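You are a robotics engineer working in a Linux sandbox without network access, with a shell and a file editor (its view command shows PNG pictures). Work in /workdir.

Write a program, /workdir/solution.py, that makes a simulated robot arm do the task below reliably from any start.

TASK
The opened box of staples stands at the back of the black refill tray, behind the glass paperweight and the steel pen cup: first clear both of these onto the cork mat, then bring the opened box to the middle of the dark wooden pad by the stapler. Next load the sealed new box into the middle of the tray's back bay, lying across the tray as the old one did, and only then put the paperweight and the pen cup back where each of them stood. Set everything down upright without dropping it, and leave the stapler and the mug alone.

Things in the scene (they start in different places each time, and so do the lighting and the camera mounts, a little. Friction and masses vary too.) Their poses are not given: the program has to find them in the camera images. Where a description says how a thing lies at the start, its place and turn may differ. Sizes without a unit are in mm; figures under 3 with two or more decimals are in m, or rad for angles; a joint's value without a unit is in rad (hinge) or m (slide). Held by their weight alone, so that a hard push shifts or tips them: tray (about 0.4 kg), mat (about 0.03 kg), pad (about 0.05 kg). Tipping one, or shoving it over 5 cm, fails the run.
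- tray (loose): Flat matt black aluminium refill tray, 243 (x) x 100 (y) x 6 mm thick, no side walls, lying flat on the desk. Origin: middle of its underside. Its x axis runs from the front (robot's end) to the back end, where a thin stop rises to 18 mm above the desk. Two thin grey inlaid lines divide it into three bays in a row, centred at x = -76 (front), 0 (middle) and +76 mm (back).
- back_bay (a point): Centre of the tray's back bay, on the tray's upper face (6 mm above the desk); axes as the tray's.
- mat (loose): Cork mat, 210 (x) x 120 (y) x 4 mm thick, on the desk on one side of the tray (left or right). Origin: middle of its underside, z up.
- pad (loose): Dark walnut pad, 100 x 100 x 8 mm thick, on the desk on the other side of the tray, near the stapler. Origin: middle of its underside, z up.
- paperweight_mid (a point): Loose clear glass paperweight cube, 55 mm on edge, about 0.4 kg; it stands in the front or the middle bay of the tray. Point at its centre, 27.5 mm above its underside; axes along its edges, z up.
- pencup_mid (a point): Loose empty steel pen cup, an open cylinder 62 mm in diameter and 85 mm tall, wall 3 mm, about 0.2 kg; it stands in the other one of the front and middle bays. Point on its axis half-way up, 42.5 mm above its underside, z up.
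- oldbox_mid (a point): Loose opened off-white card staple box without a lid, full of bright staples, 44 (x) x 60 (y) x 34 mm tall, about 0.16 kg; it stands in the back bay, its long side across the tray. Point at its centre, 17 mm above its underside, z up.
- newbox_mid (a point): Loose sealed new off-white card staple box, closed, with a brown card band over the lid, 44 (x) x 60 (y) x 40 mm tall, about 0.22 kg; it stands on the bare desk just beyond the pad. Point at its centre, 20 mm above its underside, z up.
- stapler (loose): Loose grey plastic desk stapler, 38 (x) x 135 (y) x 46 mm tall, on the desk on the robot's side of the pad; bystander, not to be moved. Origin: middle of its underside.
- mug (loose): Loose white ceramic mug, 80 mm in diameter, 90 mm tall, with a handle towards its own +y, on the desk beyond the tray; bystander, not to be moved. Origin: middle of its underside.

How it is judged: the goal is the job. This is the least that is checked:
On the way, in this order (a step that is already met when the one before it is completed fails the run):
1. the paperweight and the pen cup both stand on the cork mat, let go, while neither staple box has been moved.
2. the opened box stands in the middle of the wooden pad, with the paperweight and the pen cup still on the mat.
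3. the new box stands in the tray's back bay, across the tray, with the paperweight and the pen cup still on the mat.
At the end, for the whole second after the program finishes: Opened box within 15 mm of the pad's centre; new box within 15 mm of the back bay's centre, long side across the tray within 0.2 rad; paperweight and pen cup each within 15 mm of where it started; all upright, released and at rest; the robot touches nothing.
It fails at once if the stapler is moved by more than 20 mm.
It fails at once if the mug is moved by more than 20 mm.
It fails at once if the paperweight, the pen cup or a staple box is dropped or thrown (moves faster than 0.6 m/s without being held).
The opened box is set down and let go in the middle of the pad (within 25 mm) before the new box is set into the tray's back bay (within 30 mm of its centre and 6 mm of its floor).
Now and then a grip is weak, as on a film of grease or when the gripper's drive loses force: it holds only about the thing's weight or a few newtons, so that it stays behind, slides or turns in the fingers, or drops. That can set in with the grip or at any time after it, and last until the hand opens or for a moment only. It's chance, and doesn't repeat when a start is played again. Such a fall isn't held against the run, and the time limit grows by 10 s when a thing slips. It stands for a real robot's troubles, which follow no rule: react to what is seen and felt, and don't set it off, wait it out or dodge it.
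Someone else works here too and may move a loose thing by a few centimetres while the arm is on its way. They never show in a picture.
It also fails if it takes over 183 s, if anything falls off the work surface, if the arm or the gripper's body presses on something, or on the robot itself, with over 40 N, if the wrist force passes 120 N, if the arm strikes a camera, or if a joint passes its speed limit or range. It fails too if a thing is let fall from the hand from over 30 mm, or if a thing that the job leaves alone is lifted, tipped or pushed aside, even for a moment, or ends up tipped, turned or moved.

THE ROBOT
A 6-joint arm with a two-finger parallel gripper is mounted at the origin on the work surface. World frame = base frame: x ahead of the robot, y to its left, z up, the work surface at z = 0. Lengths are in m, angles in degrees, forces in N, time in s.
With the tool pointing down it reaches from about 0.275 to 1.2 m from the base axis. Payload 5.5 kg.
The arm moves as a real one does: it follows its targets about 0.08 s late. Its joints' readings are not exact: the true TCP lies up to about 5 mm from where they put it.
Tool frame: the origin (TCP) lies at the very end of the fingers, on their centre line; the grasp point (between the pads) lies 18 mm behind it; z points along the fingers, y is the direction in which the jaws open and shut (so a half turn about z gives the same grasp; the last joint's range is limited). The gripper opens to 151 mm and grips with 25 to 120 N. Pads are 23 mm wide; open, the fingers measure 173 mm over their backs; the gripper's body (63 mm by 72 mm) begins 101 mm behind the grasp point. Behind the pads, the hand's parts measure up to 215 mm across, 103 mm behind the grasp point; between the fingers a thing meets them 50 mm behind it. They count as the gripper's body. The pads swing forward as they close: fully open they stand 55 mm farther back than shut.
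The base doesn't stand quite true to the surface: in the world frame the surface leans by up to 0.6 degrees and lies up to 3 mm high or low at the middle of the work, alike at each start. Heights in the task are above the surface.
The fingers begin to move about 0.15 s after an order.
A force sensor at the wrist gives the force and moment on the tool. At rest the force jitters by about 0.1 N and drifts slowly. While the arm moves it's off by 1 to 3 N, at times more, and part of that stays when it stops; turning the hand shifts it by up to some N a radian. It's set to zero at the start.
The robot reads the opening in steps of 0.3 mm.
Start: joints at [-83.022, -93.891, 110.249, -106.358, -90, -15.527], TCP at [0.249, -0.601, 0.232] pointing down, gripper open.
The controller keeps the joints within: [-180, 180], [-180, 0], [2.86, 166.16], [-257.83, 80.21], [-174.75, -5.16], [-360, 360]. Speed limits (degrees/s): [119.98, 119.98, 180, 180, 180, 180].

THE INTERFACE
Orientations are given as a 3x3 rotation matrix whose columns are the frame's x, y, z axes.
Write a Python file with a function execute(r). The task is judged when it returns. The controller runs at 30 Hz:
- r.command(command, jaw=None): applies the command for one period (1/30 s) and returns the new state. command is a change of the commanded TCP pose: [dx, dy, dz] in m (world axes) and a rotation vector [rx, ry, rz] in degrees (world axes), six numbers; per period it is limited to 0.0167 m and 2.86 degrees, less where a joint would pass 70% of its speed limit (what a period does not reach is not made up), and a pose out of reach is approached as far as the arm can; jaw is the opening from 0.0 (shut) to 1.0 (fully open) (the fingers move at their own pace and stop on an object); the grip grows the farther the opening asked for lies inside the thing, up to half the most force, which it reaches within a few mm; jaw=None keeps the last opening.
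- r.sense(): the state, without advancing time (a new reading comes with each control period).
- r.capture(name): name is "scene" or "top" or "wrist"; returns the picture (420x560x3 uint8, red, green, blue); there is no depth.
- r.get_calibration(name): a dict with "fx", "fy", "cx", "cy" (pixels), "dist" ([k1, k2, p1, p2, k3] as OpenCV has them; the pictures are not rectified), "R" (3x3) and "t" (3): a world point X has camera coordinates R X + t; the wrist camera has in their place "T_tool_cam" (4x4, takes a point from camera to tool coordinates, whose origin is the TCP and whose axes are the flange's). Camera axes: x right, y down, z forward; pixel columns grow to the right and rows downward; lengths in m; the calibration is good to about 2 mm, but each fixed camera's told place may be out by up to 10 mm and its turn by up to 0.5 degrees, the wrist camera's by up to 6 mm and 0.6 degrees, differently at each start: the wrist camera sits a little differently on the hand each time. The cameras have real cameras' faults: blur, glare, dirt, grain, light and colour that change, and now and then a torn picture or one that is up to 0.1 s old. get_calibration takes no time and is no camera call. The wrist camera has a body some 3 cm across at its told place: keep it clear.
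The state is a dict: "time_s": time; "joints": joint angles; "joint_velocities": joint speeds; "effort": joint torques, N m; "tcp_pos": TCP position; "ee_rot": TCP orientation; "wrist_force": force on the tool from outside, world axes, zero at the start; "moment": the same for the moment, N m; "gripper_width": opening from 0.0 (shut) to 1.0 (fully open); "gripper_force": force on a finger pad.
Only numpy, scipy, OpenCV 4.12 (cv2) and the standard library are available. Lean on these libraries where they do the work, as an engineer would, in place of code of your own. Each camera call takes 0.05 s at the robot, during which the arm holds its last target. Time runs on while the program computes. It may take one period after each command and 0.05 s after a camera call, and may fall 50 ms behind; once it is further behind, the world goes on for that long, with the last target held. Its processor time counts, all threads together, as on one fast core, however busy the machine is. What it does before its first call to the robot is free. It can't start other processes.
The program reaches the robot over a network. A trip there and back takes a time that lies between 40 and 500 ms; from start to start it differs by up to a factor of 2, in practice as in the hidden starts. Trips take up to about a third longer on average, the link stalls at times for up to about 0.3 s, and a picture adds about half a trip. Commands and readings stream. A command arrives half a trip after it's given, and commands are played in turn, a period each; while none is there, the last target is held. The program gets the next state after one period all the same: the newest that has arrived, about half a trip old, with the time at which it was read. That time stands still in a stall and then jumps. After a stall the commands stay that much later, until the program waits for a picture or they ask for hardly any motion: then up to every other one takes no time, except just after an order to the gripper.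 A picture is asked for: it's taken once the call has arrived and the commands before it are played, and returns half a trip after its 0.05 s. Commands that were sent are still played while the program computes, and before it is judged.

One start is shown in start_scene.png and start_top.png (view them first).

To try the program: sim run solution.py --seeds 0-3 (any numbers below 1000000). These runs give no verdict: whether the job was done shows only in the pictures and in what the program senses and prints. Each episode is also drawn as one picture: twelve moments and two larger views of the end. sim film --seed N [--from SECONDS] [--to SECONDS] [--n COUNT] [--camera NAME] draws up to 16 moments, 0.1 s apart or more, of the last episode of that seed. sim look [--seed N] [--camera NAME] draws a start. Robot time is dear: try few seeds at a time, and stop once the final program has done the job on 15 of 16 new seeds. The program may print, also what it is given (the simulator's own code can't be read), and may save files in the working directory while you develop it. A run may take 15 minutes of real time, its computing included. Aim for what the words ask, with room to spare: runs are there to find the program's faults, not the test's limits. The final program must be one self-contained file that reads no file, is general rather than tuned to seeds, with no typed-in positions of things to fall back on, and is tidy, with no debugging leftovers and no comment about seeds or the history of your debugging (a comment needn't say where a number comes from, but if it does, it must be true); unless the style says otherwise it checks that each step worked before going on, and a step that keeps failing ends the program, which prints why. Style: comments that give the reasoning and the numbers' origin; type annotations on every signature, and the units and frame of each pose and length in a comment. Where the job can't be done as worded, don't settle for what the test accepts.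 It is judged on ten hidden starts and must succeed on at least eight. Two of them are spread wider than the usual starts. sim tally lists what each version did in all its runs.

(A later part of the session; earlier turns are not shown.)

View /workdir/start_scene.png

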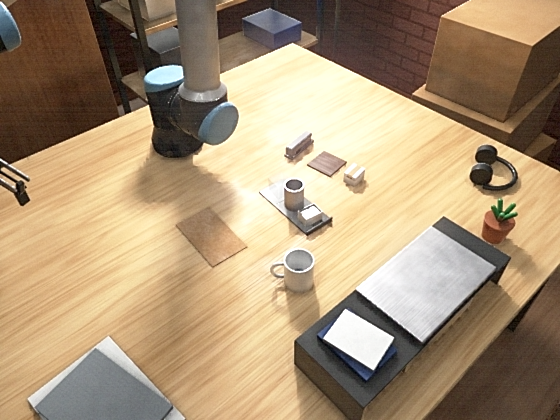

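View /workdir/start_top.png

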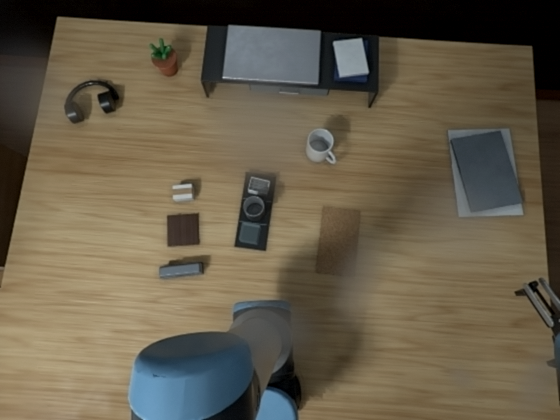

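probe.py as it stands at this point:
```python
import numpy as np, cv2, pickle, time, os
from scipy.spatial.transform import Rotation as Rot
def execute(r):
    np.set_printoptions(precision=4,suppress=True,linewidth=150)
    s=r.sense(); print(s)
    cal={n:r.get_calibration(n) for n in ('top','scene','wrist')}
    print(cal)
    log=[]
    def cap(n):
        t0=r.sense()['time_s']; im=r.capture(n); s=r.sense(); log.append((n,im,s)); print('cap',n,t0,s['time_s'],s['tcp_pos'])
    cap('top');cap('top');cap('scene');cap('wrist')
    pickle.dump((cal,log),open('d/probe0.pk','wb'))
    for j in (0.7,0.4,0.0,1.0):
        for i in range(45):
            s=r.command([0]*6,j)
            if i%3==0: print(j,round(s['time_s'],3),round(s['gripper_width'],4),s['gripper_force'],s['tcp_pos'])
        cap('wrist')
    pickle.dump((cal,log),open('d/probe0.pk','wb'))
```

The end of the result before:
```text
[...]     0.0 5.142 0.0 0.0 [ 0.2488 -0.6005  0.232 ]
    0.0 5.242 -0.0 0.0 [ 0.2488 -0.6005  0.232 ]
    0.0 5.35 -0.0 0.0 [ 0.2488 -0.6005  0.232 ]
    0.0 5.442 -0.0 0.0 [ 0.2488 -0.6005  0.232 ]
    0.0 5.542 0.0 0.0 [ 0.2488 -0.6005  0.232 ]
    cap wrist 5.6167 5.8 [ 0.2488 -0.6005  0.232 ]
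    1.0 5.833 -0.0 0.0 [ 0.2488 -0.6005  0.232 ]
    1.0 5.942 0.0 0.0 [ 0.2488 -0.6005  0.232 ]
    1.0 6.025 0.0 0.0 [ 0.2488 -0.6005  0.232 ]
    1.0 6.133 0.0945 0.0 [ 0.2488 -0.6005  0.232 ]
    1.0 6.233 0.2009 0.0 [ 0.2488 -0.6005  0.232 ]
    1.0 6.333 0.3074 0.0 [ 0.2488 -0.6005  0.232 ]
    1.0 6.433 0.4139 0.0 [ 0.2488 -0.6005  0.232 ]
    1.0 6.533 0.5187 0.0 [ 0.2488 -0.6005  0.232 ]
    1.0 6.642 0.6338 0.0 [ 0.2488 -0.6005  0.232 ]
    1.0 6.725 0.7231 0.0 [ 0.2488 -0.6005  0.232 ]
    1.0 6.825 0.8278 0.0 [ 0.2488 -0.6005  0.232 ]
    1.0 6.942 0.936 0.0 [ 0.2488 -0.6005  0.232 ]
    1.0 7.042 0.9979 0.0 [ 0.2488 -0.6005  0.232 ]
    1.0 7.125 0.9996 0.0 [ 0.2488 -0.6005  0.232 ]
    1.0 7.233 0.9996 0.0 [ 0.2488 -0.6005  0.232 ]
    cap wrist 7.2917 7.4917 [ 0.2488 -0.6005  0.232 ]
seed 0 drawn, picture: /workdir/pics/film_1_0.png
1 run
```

```bash
cd /workdir; python3 -c "
import cv2,numpy as np,pickle
cal,log=pickle.load(open('d/probe0.pk','rb'))
im=[l[1][:,:,::-1] for l in log]
cv2.imwrite('m.png',np.vstack([np.hstack(im[2:5]),np.hstack(im[5:8])]))
"
```

View /workdir/m.png

View /workdir/pics/film_1_0.png

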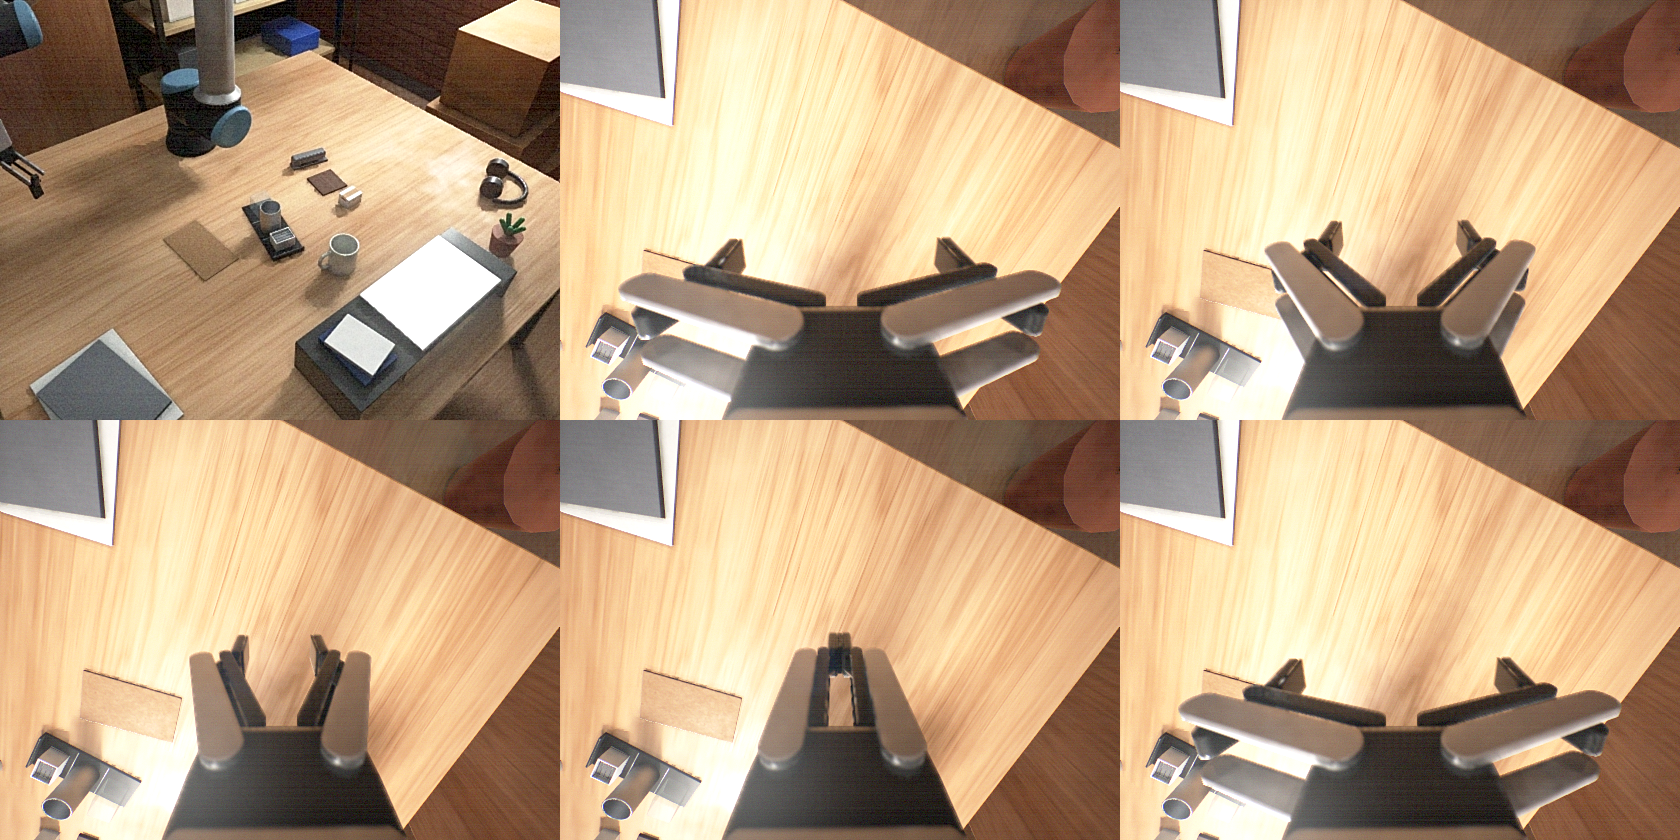

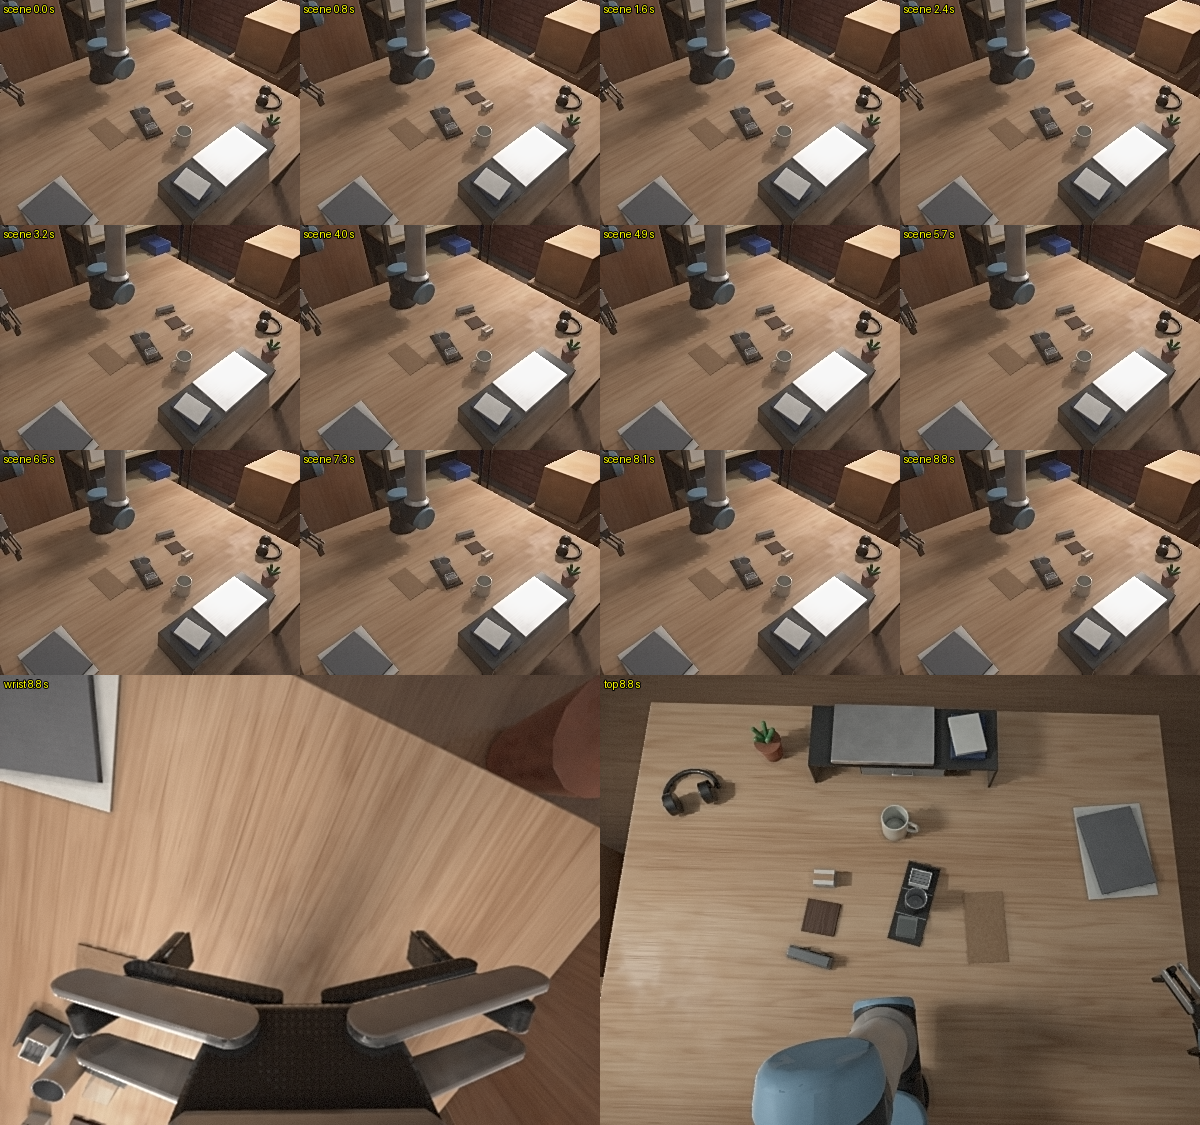

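```bash
cd /workdir; cat > probe.py <<'E'
import numpy as np, cv2, pickle, time, os, glob
from scipy.spatial.transform import Rotation as Rot
def down(yaw):
    c,s=np.cos(yaw),np.sin(yaw)
    return np.array([[c,s,0],[s,-c,0],[0,0,-1.]])
def execute(r):
    np.set_printoptions(precision=4,suppress=True,linewidth=150)
    s=r.sense()
    cal={n:r.get_calibration(n) for n in ('top','scene','wrist')}
    log=[];tr=[]
    cur=[s['tcp_pos'].copy(),np.arctan2(s['ee_rot'][1,0],s['ee_rot'][0,0])]
    def cap(n):
        im=r.capture(n); s=r.sense(); log.append((n,im,s))
    def move(p,yaw,jaw=None):
        p=np.array(p);d=p-cur[0];dy=yaw-cur[1]
        T=max(np.linalg.norm(d)/0.35*1.57,abs(dy)/1.2*1.57,0.5);n=int(T*30)
        u=np.diff((1-np.cos(np.linspace(0,np.pi,n+1)))/2)
        for k in u: tr.append(r.command([*(d*k),0,0,np.degrees(dy*k)],jaw))
        for i in range(7): tr.append(r.command([0]*6))
        cur[0]=p;cur[1]=yaw
    cap('top');cap('top');cap('scene');cap('wrist')
    move((0.42,0,0.3),0,0.0);cap('wrist')
    for p,y,j in (((0.45,-0.22,0.15),0,0.65),((0.45,0,0.15),0,None),((0.54,0,0.15),0,None),((0.48,0.22,0.15),0,None)):
        move(p,y,j);cap('wrist');print(log[-1][2]['tcp_pos']-p,log[-1][2]['time_s'],log[-1][2]['wrist_force'])
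    k=int(abs(cal['top']['t'][0])*1e6)
    pickle.dump((cal,log,tr),open(f'd/sv_{k}.pk','wb'));print(k,cal['wrist'],cal['top']['fx'],cal['top']['dist'])
E
sim run probe.py --seeds 0-5
```

```text
seed 0: ran (10.69 s)
  peaks (forces smoothed over 0.04 s; joint_speed as a share of its limit): {'wrist_N': 2.65, 'joint_speed': 0.34}
  printed:
    [-0. -0. -0.] 5.6083 [-1.1038 -0.2055 -0.0458]
    [0. 0. 0.] 7.0 [-1.3698 -0.1124 -0.1792]
    [ 0.  0. -0.] 7.925 [-1.1177 -0.2104 -0.0768]
    [-0.  0. -0.] 9.35 [-1.2016 -0.6198 -0.0657]
    13539 {'fx': 235.89999999999998, 'fy': 252.31499999999997, 'cx': 279.22, 'cy': 208.38, 'dist': array([0., 0., 0., 0., 0.]), 'T_tool_cam': array([[-0.0007, -0.946 , -0.3241,  0.0879],
           [ 1.    , -0.0013,  0.0014,  0.0019],
           [-0.0017, -0.3241,  0.946 , -0.2217],
           [ 0.    ,  0.    ,  0.    ,  1.    ]])} 383.55333333333334 [-0.05  0.06  0.    0.    0.  ]
seed 1: ran (11.28 s)
  peaks (forces smoothed over 0.04 s; joint_speed as a share of its limit): {'wrist_N': 3.01, 'joint_speed': 0.34}
  printed:
    [-0. -0. -0.] 5.9417 [0.1123 0.9525 0.1393]
    [0. 0. 0.] 7.4417 [0.0234 0.6299 0.0449]
    [ 0.  0. -0.] 8.425 [ 0.2109  0.8291 -0.0011]
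    [-0.  0. -0.] 9.9167 [0.3222 0.7324 0.05  ]
    60384 {'fx': 235.89999999999998, 'fy': 252.31499999999997, 'cx': 279.22, 'cy': 208.38, 'dist': array([0., 0., 0., 0., 0.]), 'T_tool_cam': array([[-0.0007, -0.946 , -0.3241,  0.0879],
           [ 1.    , -0.0013,  0.0014,  0.0019],
           [-0.0017, -0.3241,  0.946 , -0.2217],
           [ 0.    ,  0.    ,  0.    ,  1.    ]])} 383.55333333333334 [-0.05  0.06  0.    0.    0.  ]
seed 2: ran (10.73 s)
  peaks (forces smoothed over 0.04 s; joint_speed as a share of its limit): {'wrist_N': 5.54, 'joint_speed': 0.34}; upsets: ['mat was moved 19 mm at 5.1 s']
  printed:
    [-0.     -0.     -0.0001] 5.6333 [-0.2674  0.186   0.0907]
    [0. 0. 0.] 7.0167 [0.2328 0.0006 0.1067]
    [ 0.  0. -0.] 7.9583 [ 0.0302  0.0799 -0.1759]
    [-0.  0. -0.] 9.3917 [ 0.15   -0.0611  0.0154]
    55601 {'fx': 235.89999999999998, 'fy': 252.31499999999997, 'cx': 279.22, 'cy': 208.38, 'dist': array([0., 0., 0., 0., 0.]), 'T_tool_cam': array([[-0.0007, -0.946 , -0.3241,  0.0879],
           [ 1.    , -0.0013,  0.0014,  0.0019],
           [-0.0017, -0.3241,  0.946 , -0.2217],
           [ 0.    ,  0.    ,  0.    ,  1.    ]])} 383.55333333333334 [-0.05  0.06  0.    0.    0.  ]
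seed 3: ran (10.57 s)
  peaks (forces smoothed over 0.04 s; joint_speed as a share of its limit): {'wrist_N': 3.36, 'joint_speed': 0.34}; upsets: ['mat was moved 25 mm at 4.7 s']
  printed:
    [-0. -0. -0.] 5.5 [-0.4424  0.1265 -0.6003]
    [-0.  0.  0.] 6.875 [-0.4126 -0.0177 -0.1278]
    [ 0.  0. -0.] 7.8083 [-0.4618 -0.2511 -0.2698]
    [-0.  0. -0.] 9.2167 [-0.4051 -0.0656 -0.4782]
    18227 {'fx': 235.89999999999998, 'fy': 252.31499999999997, 'cx': 279.22, 'cy': 208.38, 'dist': array([0., 0., 0., 0., 0.]), 'T_tool_cam': array([[-0.0007, -0.946 , -0.3241,  0.0879],
           [ 1.    , -0.0013,  0.0014,  0.0019],
           [-0.0017, -0.3241,  0.946 , -0.2217],
           [ 0.    ,  0.    ,  0.    ,  1.    ]])} 383.55333333333334 [-0.05  0.06  0.    0.    0.  ]
seed 4: ran (11.39 s)
  peaks (forces smoothed over 0.04 s; joint_speed as a share of its limit): {'wrist_N': 2.7, 'joint_speed': 0.34}
  printed:
    [-0. -0. -0.] 6.1 [ 0.6691  0.0838 -0.159 ]
    [-0.  0.  0.] 7.55 [ 0.8256 -0.1176 -0.0232]
    [ 0.  0. -0.] 8.5417 [ 0.5155 -0.0234  0.1319]
    [-0.  0. -0.] 10.025 [ 0.7057 -0.3857  0.0324]
    7178 {'fx': 235.89999999999998, 'fy': 252.31499999999997, 'cx': 279.22, 'cy': 208.38, 'dist': array([0., 0., 0., 0., 0.]), 'T_tool_cam': array([[-0.0007, -0.946 , -0.3241,  0.0879],
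           [ 1.    , -0.0013,  0.0014,  0.0019],
           [-0.0017, -0.3241,  0.946 , -0.2217],
           [ 0.    ,  0.    ,  0.    ,  1.    ]])} 383.55333333333334 [-0.05  0.06  0.    0.    0.  ]
seed 5: ran (10.8 s)
  peaks (forces smoothed over 0.04 s; joint_speed as a share of its limit): {'wrist_N': 5.6, 'joint_speed': 0.34}
  printed:
    [-0. -0. -0.] 5.675 [-0.0835 -0.7165 -0.5005]
    [-0.  0.  0.] 7.0667 [-0.2462 -0.5584 -0.2485]
    [ 0.  0. -0.] 7.9833 [-0.4726 -0.5309 -0.1323]
    [-0.  0. -0.] 9.4667 [ 0.0064 -0.3796  0.1101]
    7608 {'fx': 235.89999999999998, 'fy': 252.31499999999997, 'cx': 279.22, 'cy': 208.38, 'dist': array([0., 0., 0., 0., 0.]), 'T_tool_cam': array([[-0.0007, -0.946 , -0.3241,  0.0879],
           [ 1.    , -0.0013,  0.0014,  0.0019],
           [-0.0017, -0.3241,  0.946 , -0.2217],
           [ 0.    ,  0.    ,  0.    ,  1.    ]])} 383.55333333333334 [-0.05  0.06  0.    0.    0.  ]
seed 0 drawn, picture: /workdir/pics/film_7_0.png
seed 1 drawn, picture: /workdir/pics/film_7_1.png
seed 2 drawn, picture: /workdir/pics/film_7_2.png
seed 3 drawn, picture: /workdir/pics/film_7_3.png
seed 4 drawn, picture: /workdir/pics/film_7_4.png
seed 5 drawn, picture: /workdir/pics/film_7_5.png
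6 run
```

```bash
cd /workdir; for p in 0:13539 1:60384 2:55601 3:18227 4:7178 5:7608; do mv d/sv_${p#*:}.pk d/s${p%:*}.pk; done; python3 -c "
import cv2,numpy as np,pickle
for k,ss in enumerate(((0,1,2),(3,4,5))):
  rows=[]
  for s in ss:
    cal,log,tr=pickle.load(open(f'd/s{s}.pk','rb'))
    im=[l[1][:,:,::-1] for l in log]
    rows.append(np.hstack([im[4],im[5],im[6],im[8]]))
  cv2.imwrite(f'm{k}.png',np.vstack(rows))
"
```

View /workdir/m0.png

View /workdir/m1.png

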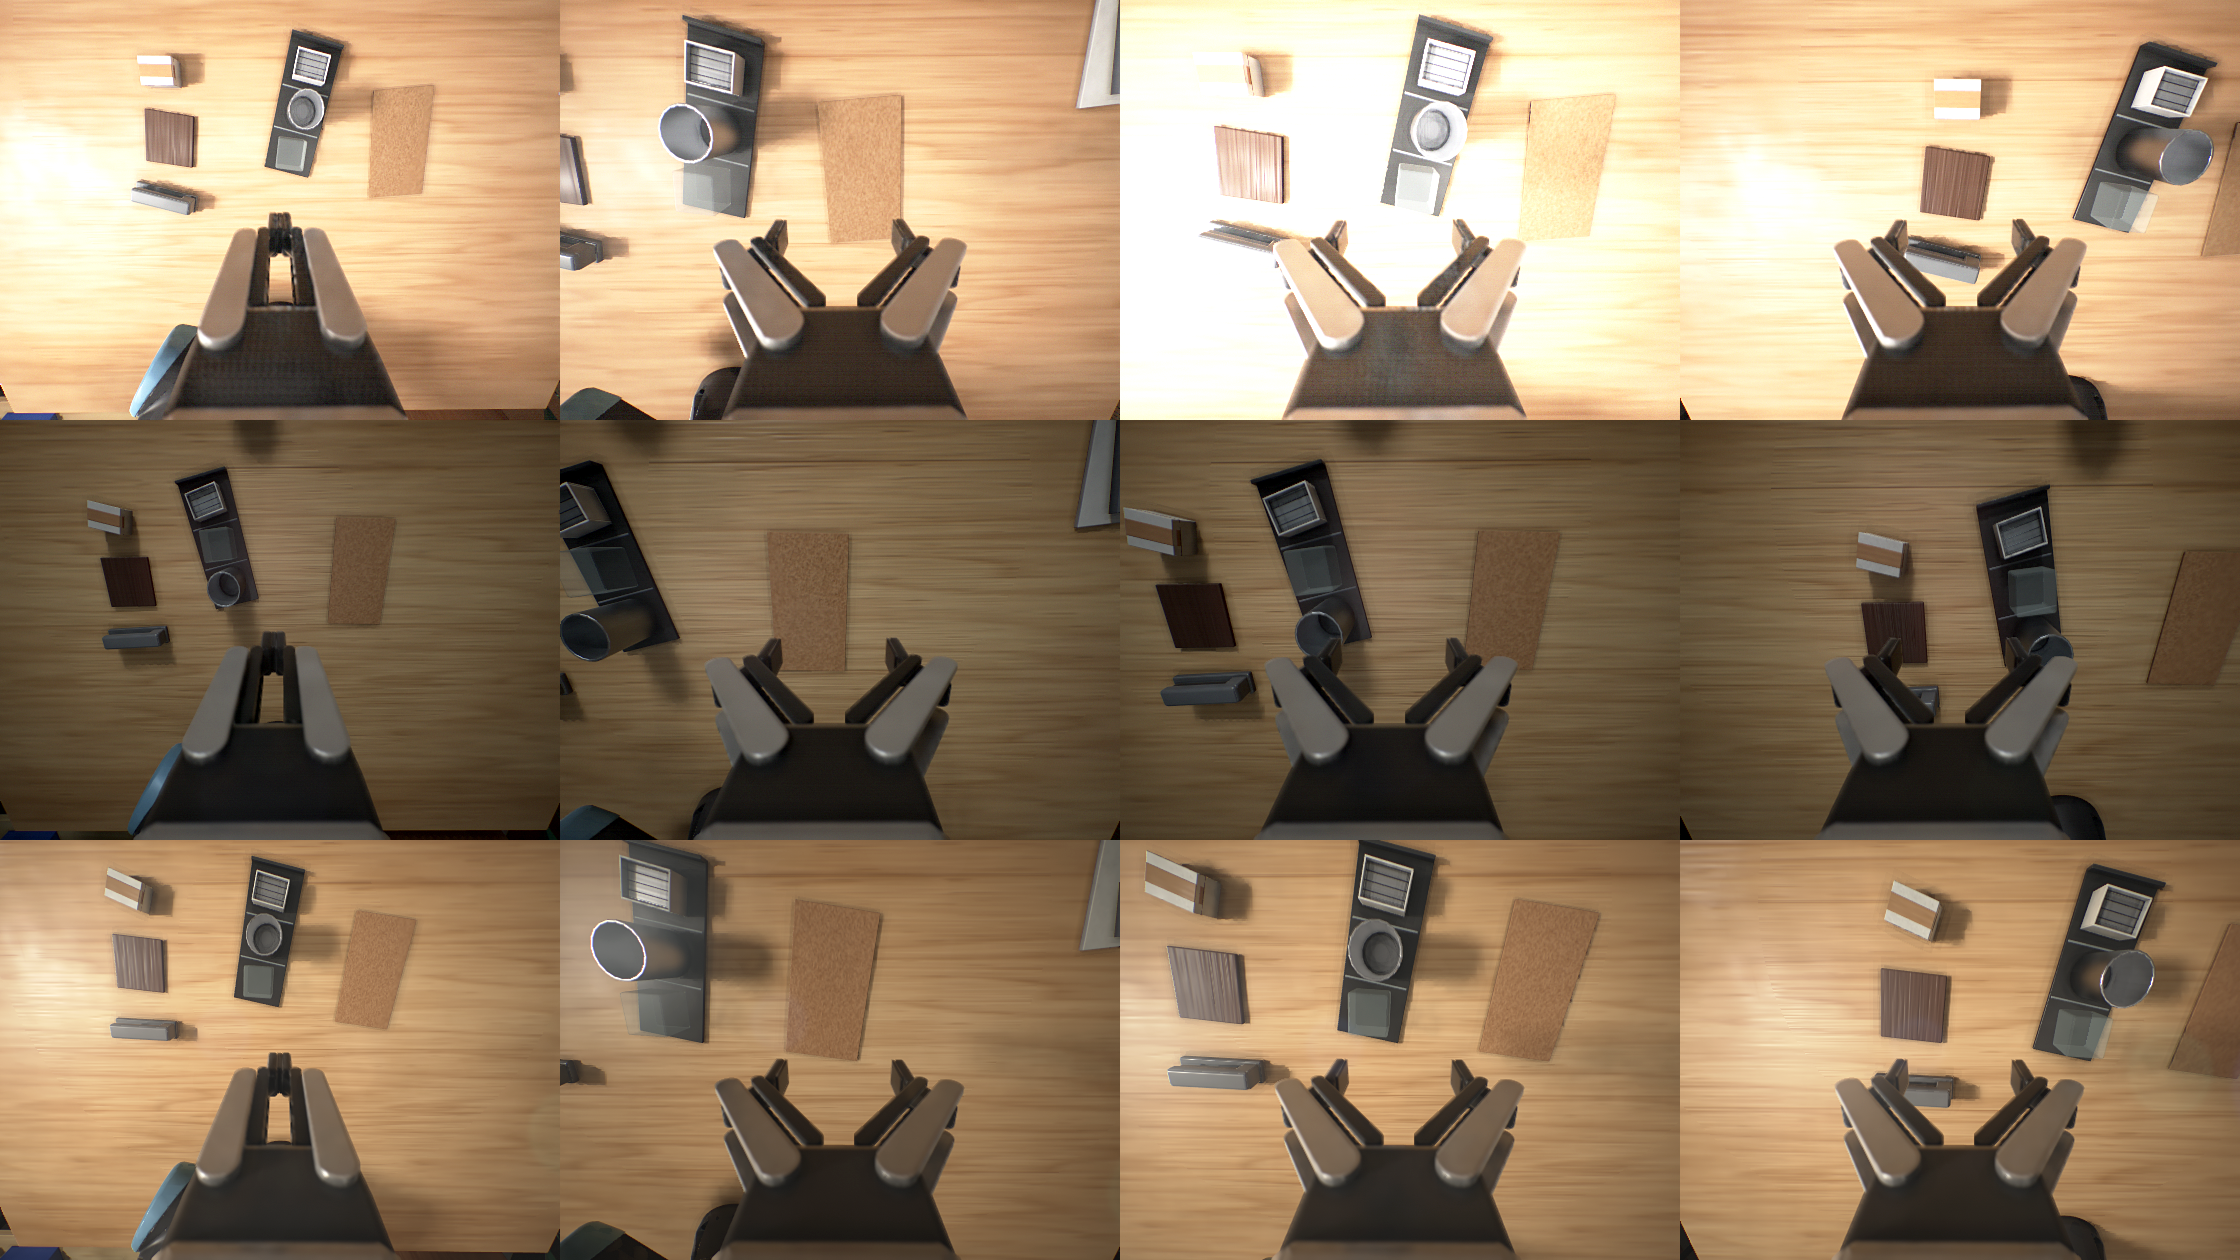

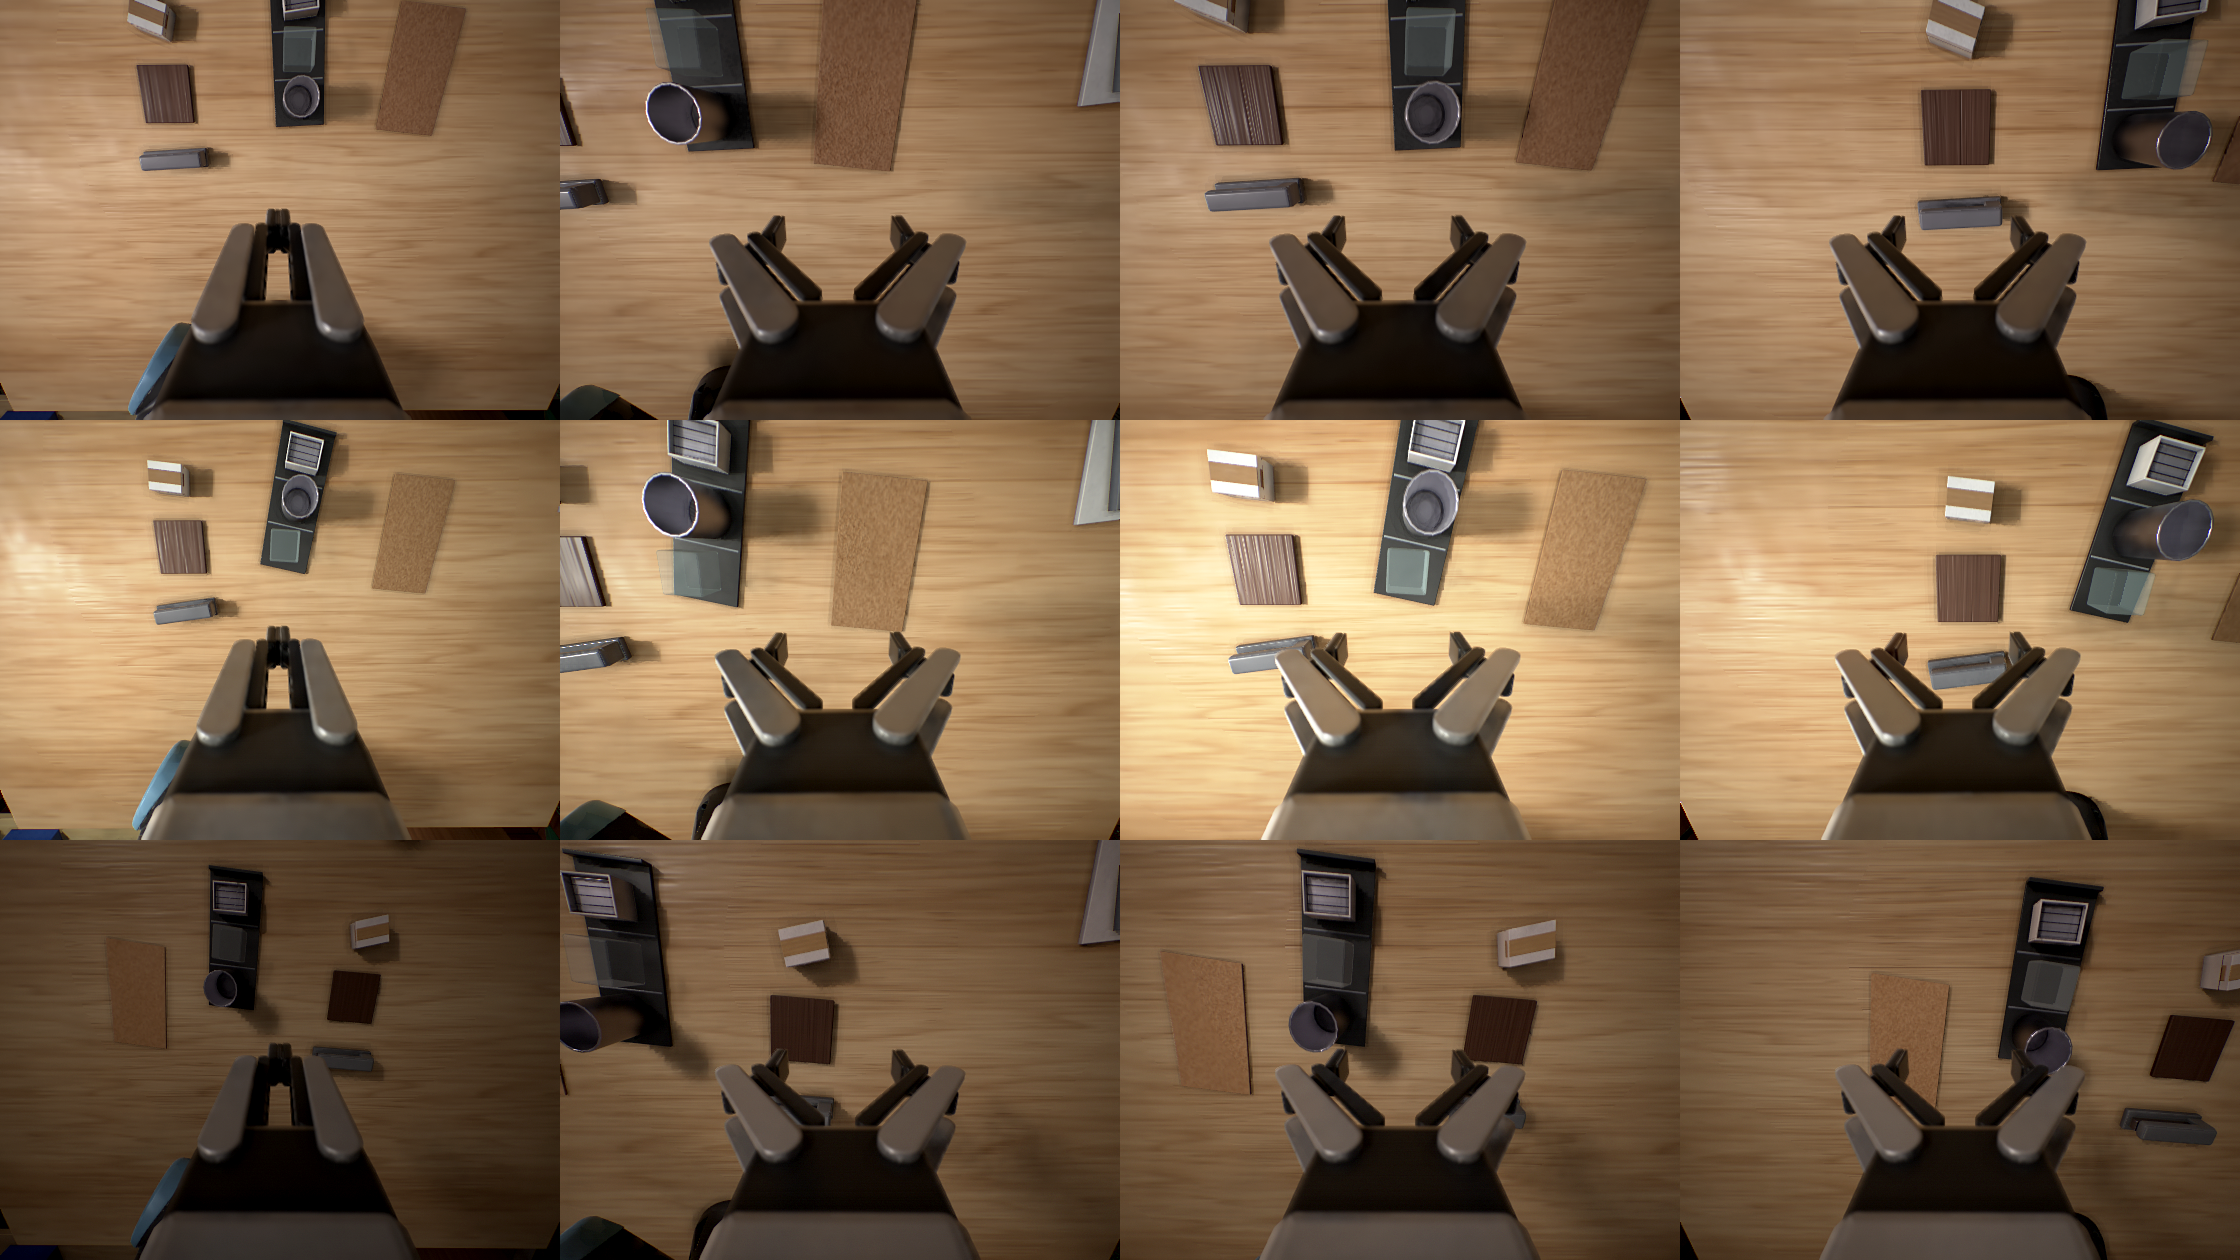

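```bash
cd /workdir; cat > u.py <<'E'
import cv2,numpy as np,pickle
np.set_printoptions(precision=4,suppress=True,linewidth=150)
def load(s): return pickle.load(open(f'd/s{s}.pk','rb'))
def zoom(im,cx,cy,w,h,k,gain=True):
    c=cv2.getRectSubPix(np.ascontiguousarray(im[:,:,::-1]),(w,h),(cx-.5,cy-.5))
    if gain: c=np.clip(c*(240/np.percentile(c,99)),0,255).astype(np.uint8)
    return cv2.resize(c,None,fx=k,fy=k,interpolation=cv2.INTER_CUBIC)
E
python3 -c "
from u import *
c=[(305,150),(200,150),(250,140),(310,80),(300,120),(210,130)]
t=[zoom(load(s)[1][6][1],*c[s],120,150,5) for s in range(6)]
cv2.imwrite('m0.png',np.vstack([np.hstack(t[:3]),np.hstack(t[3:])]))
t=[zoom(load(s)[1][k][1],280,260,280,120,6) for s,k in ((2,7),(2,3))]
cv2.imwrite('m1.png',np.vstack(t))
for s in range(6):
  cal,log,tr=load(s);print(cal['top']['R'].T@cal['top']['t'],cal['scene']['R'].T@cal['scene']['t'])
"
```

View /workdir/m0.png

View /workdir/m1.png

```text
[-0.3077 -0.0011 -1.1967] [-1.3154  0.6484 -1.0412]
[-0.3021 -0.0232 -1.1753] [-1.3013  0.6265 -1.0377]
[-0.3034  0.0074 -1.1812] [-1.2867  0.619  -1.0316]
[-0.3319  0.0105 -1.2132] [-1.305   0.6183 -1.0326]
[-0.3196  0.0065 -1.1975] [-1.328   0.6288 -1.0304]
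[-0.308  -0.0011 -1.2063] [-1.3295  0.6247 -1.036 ]
```

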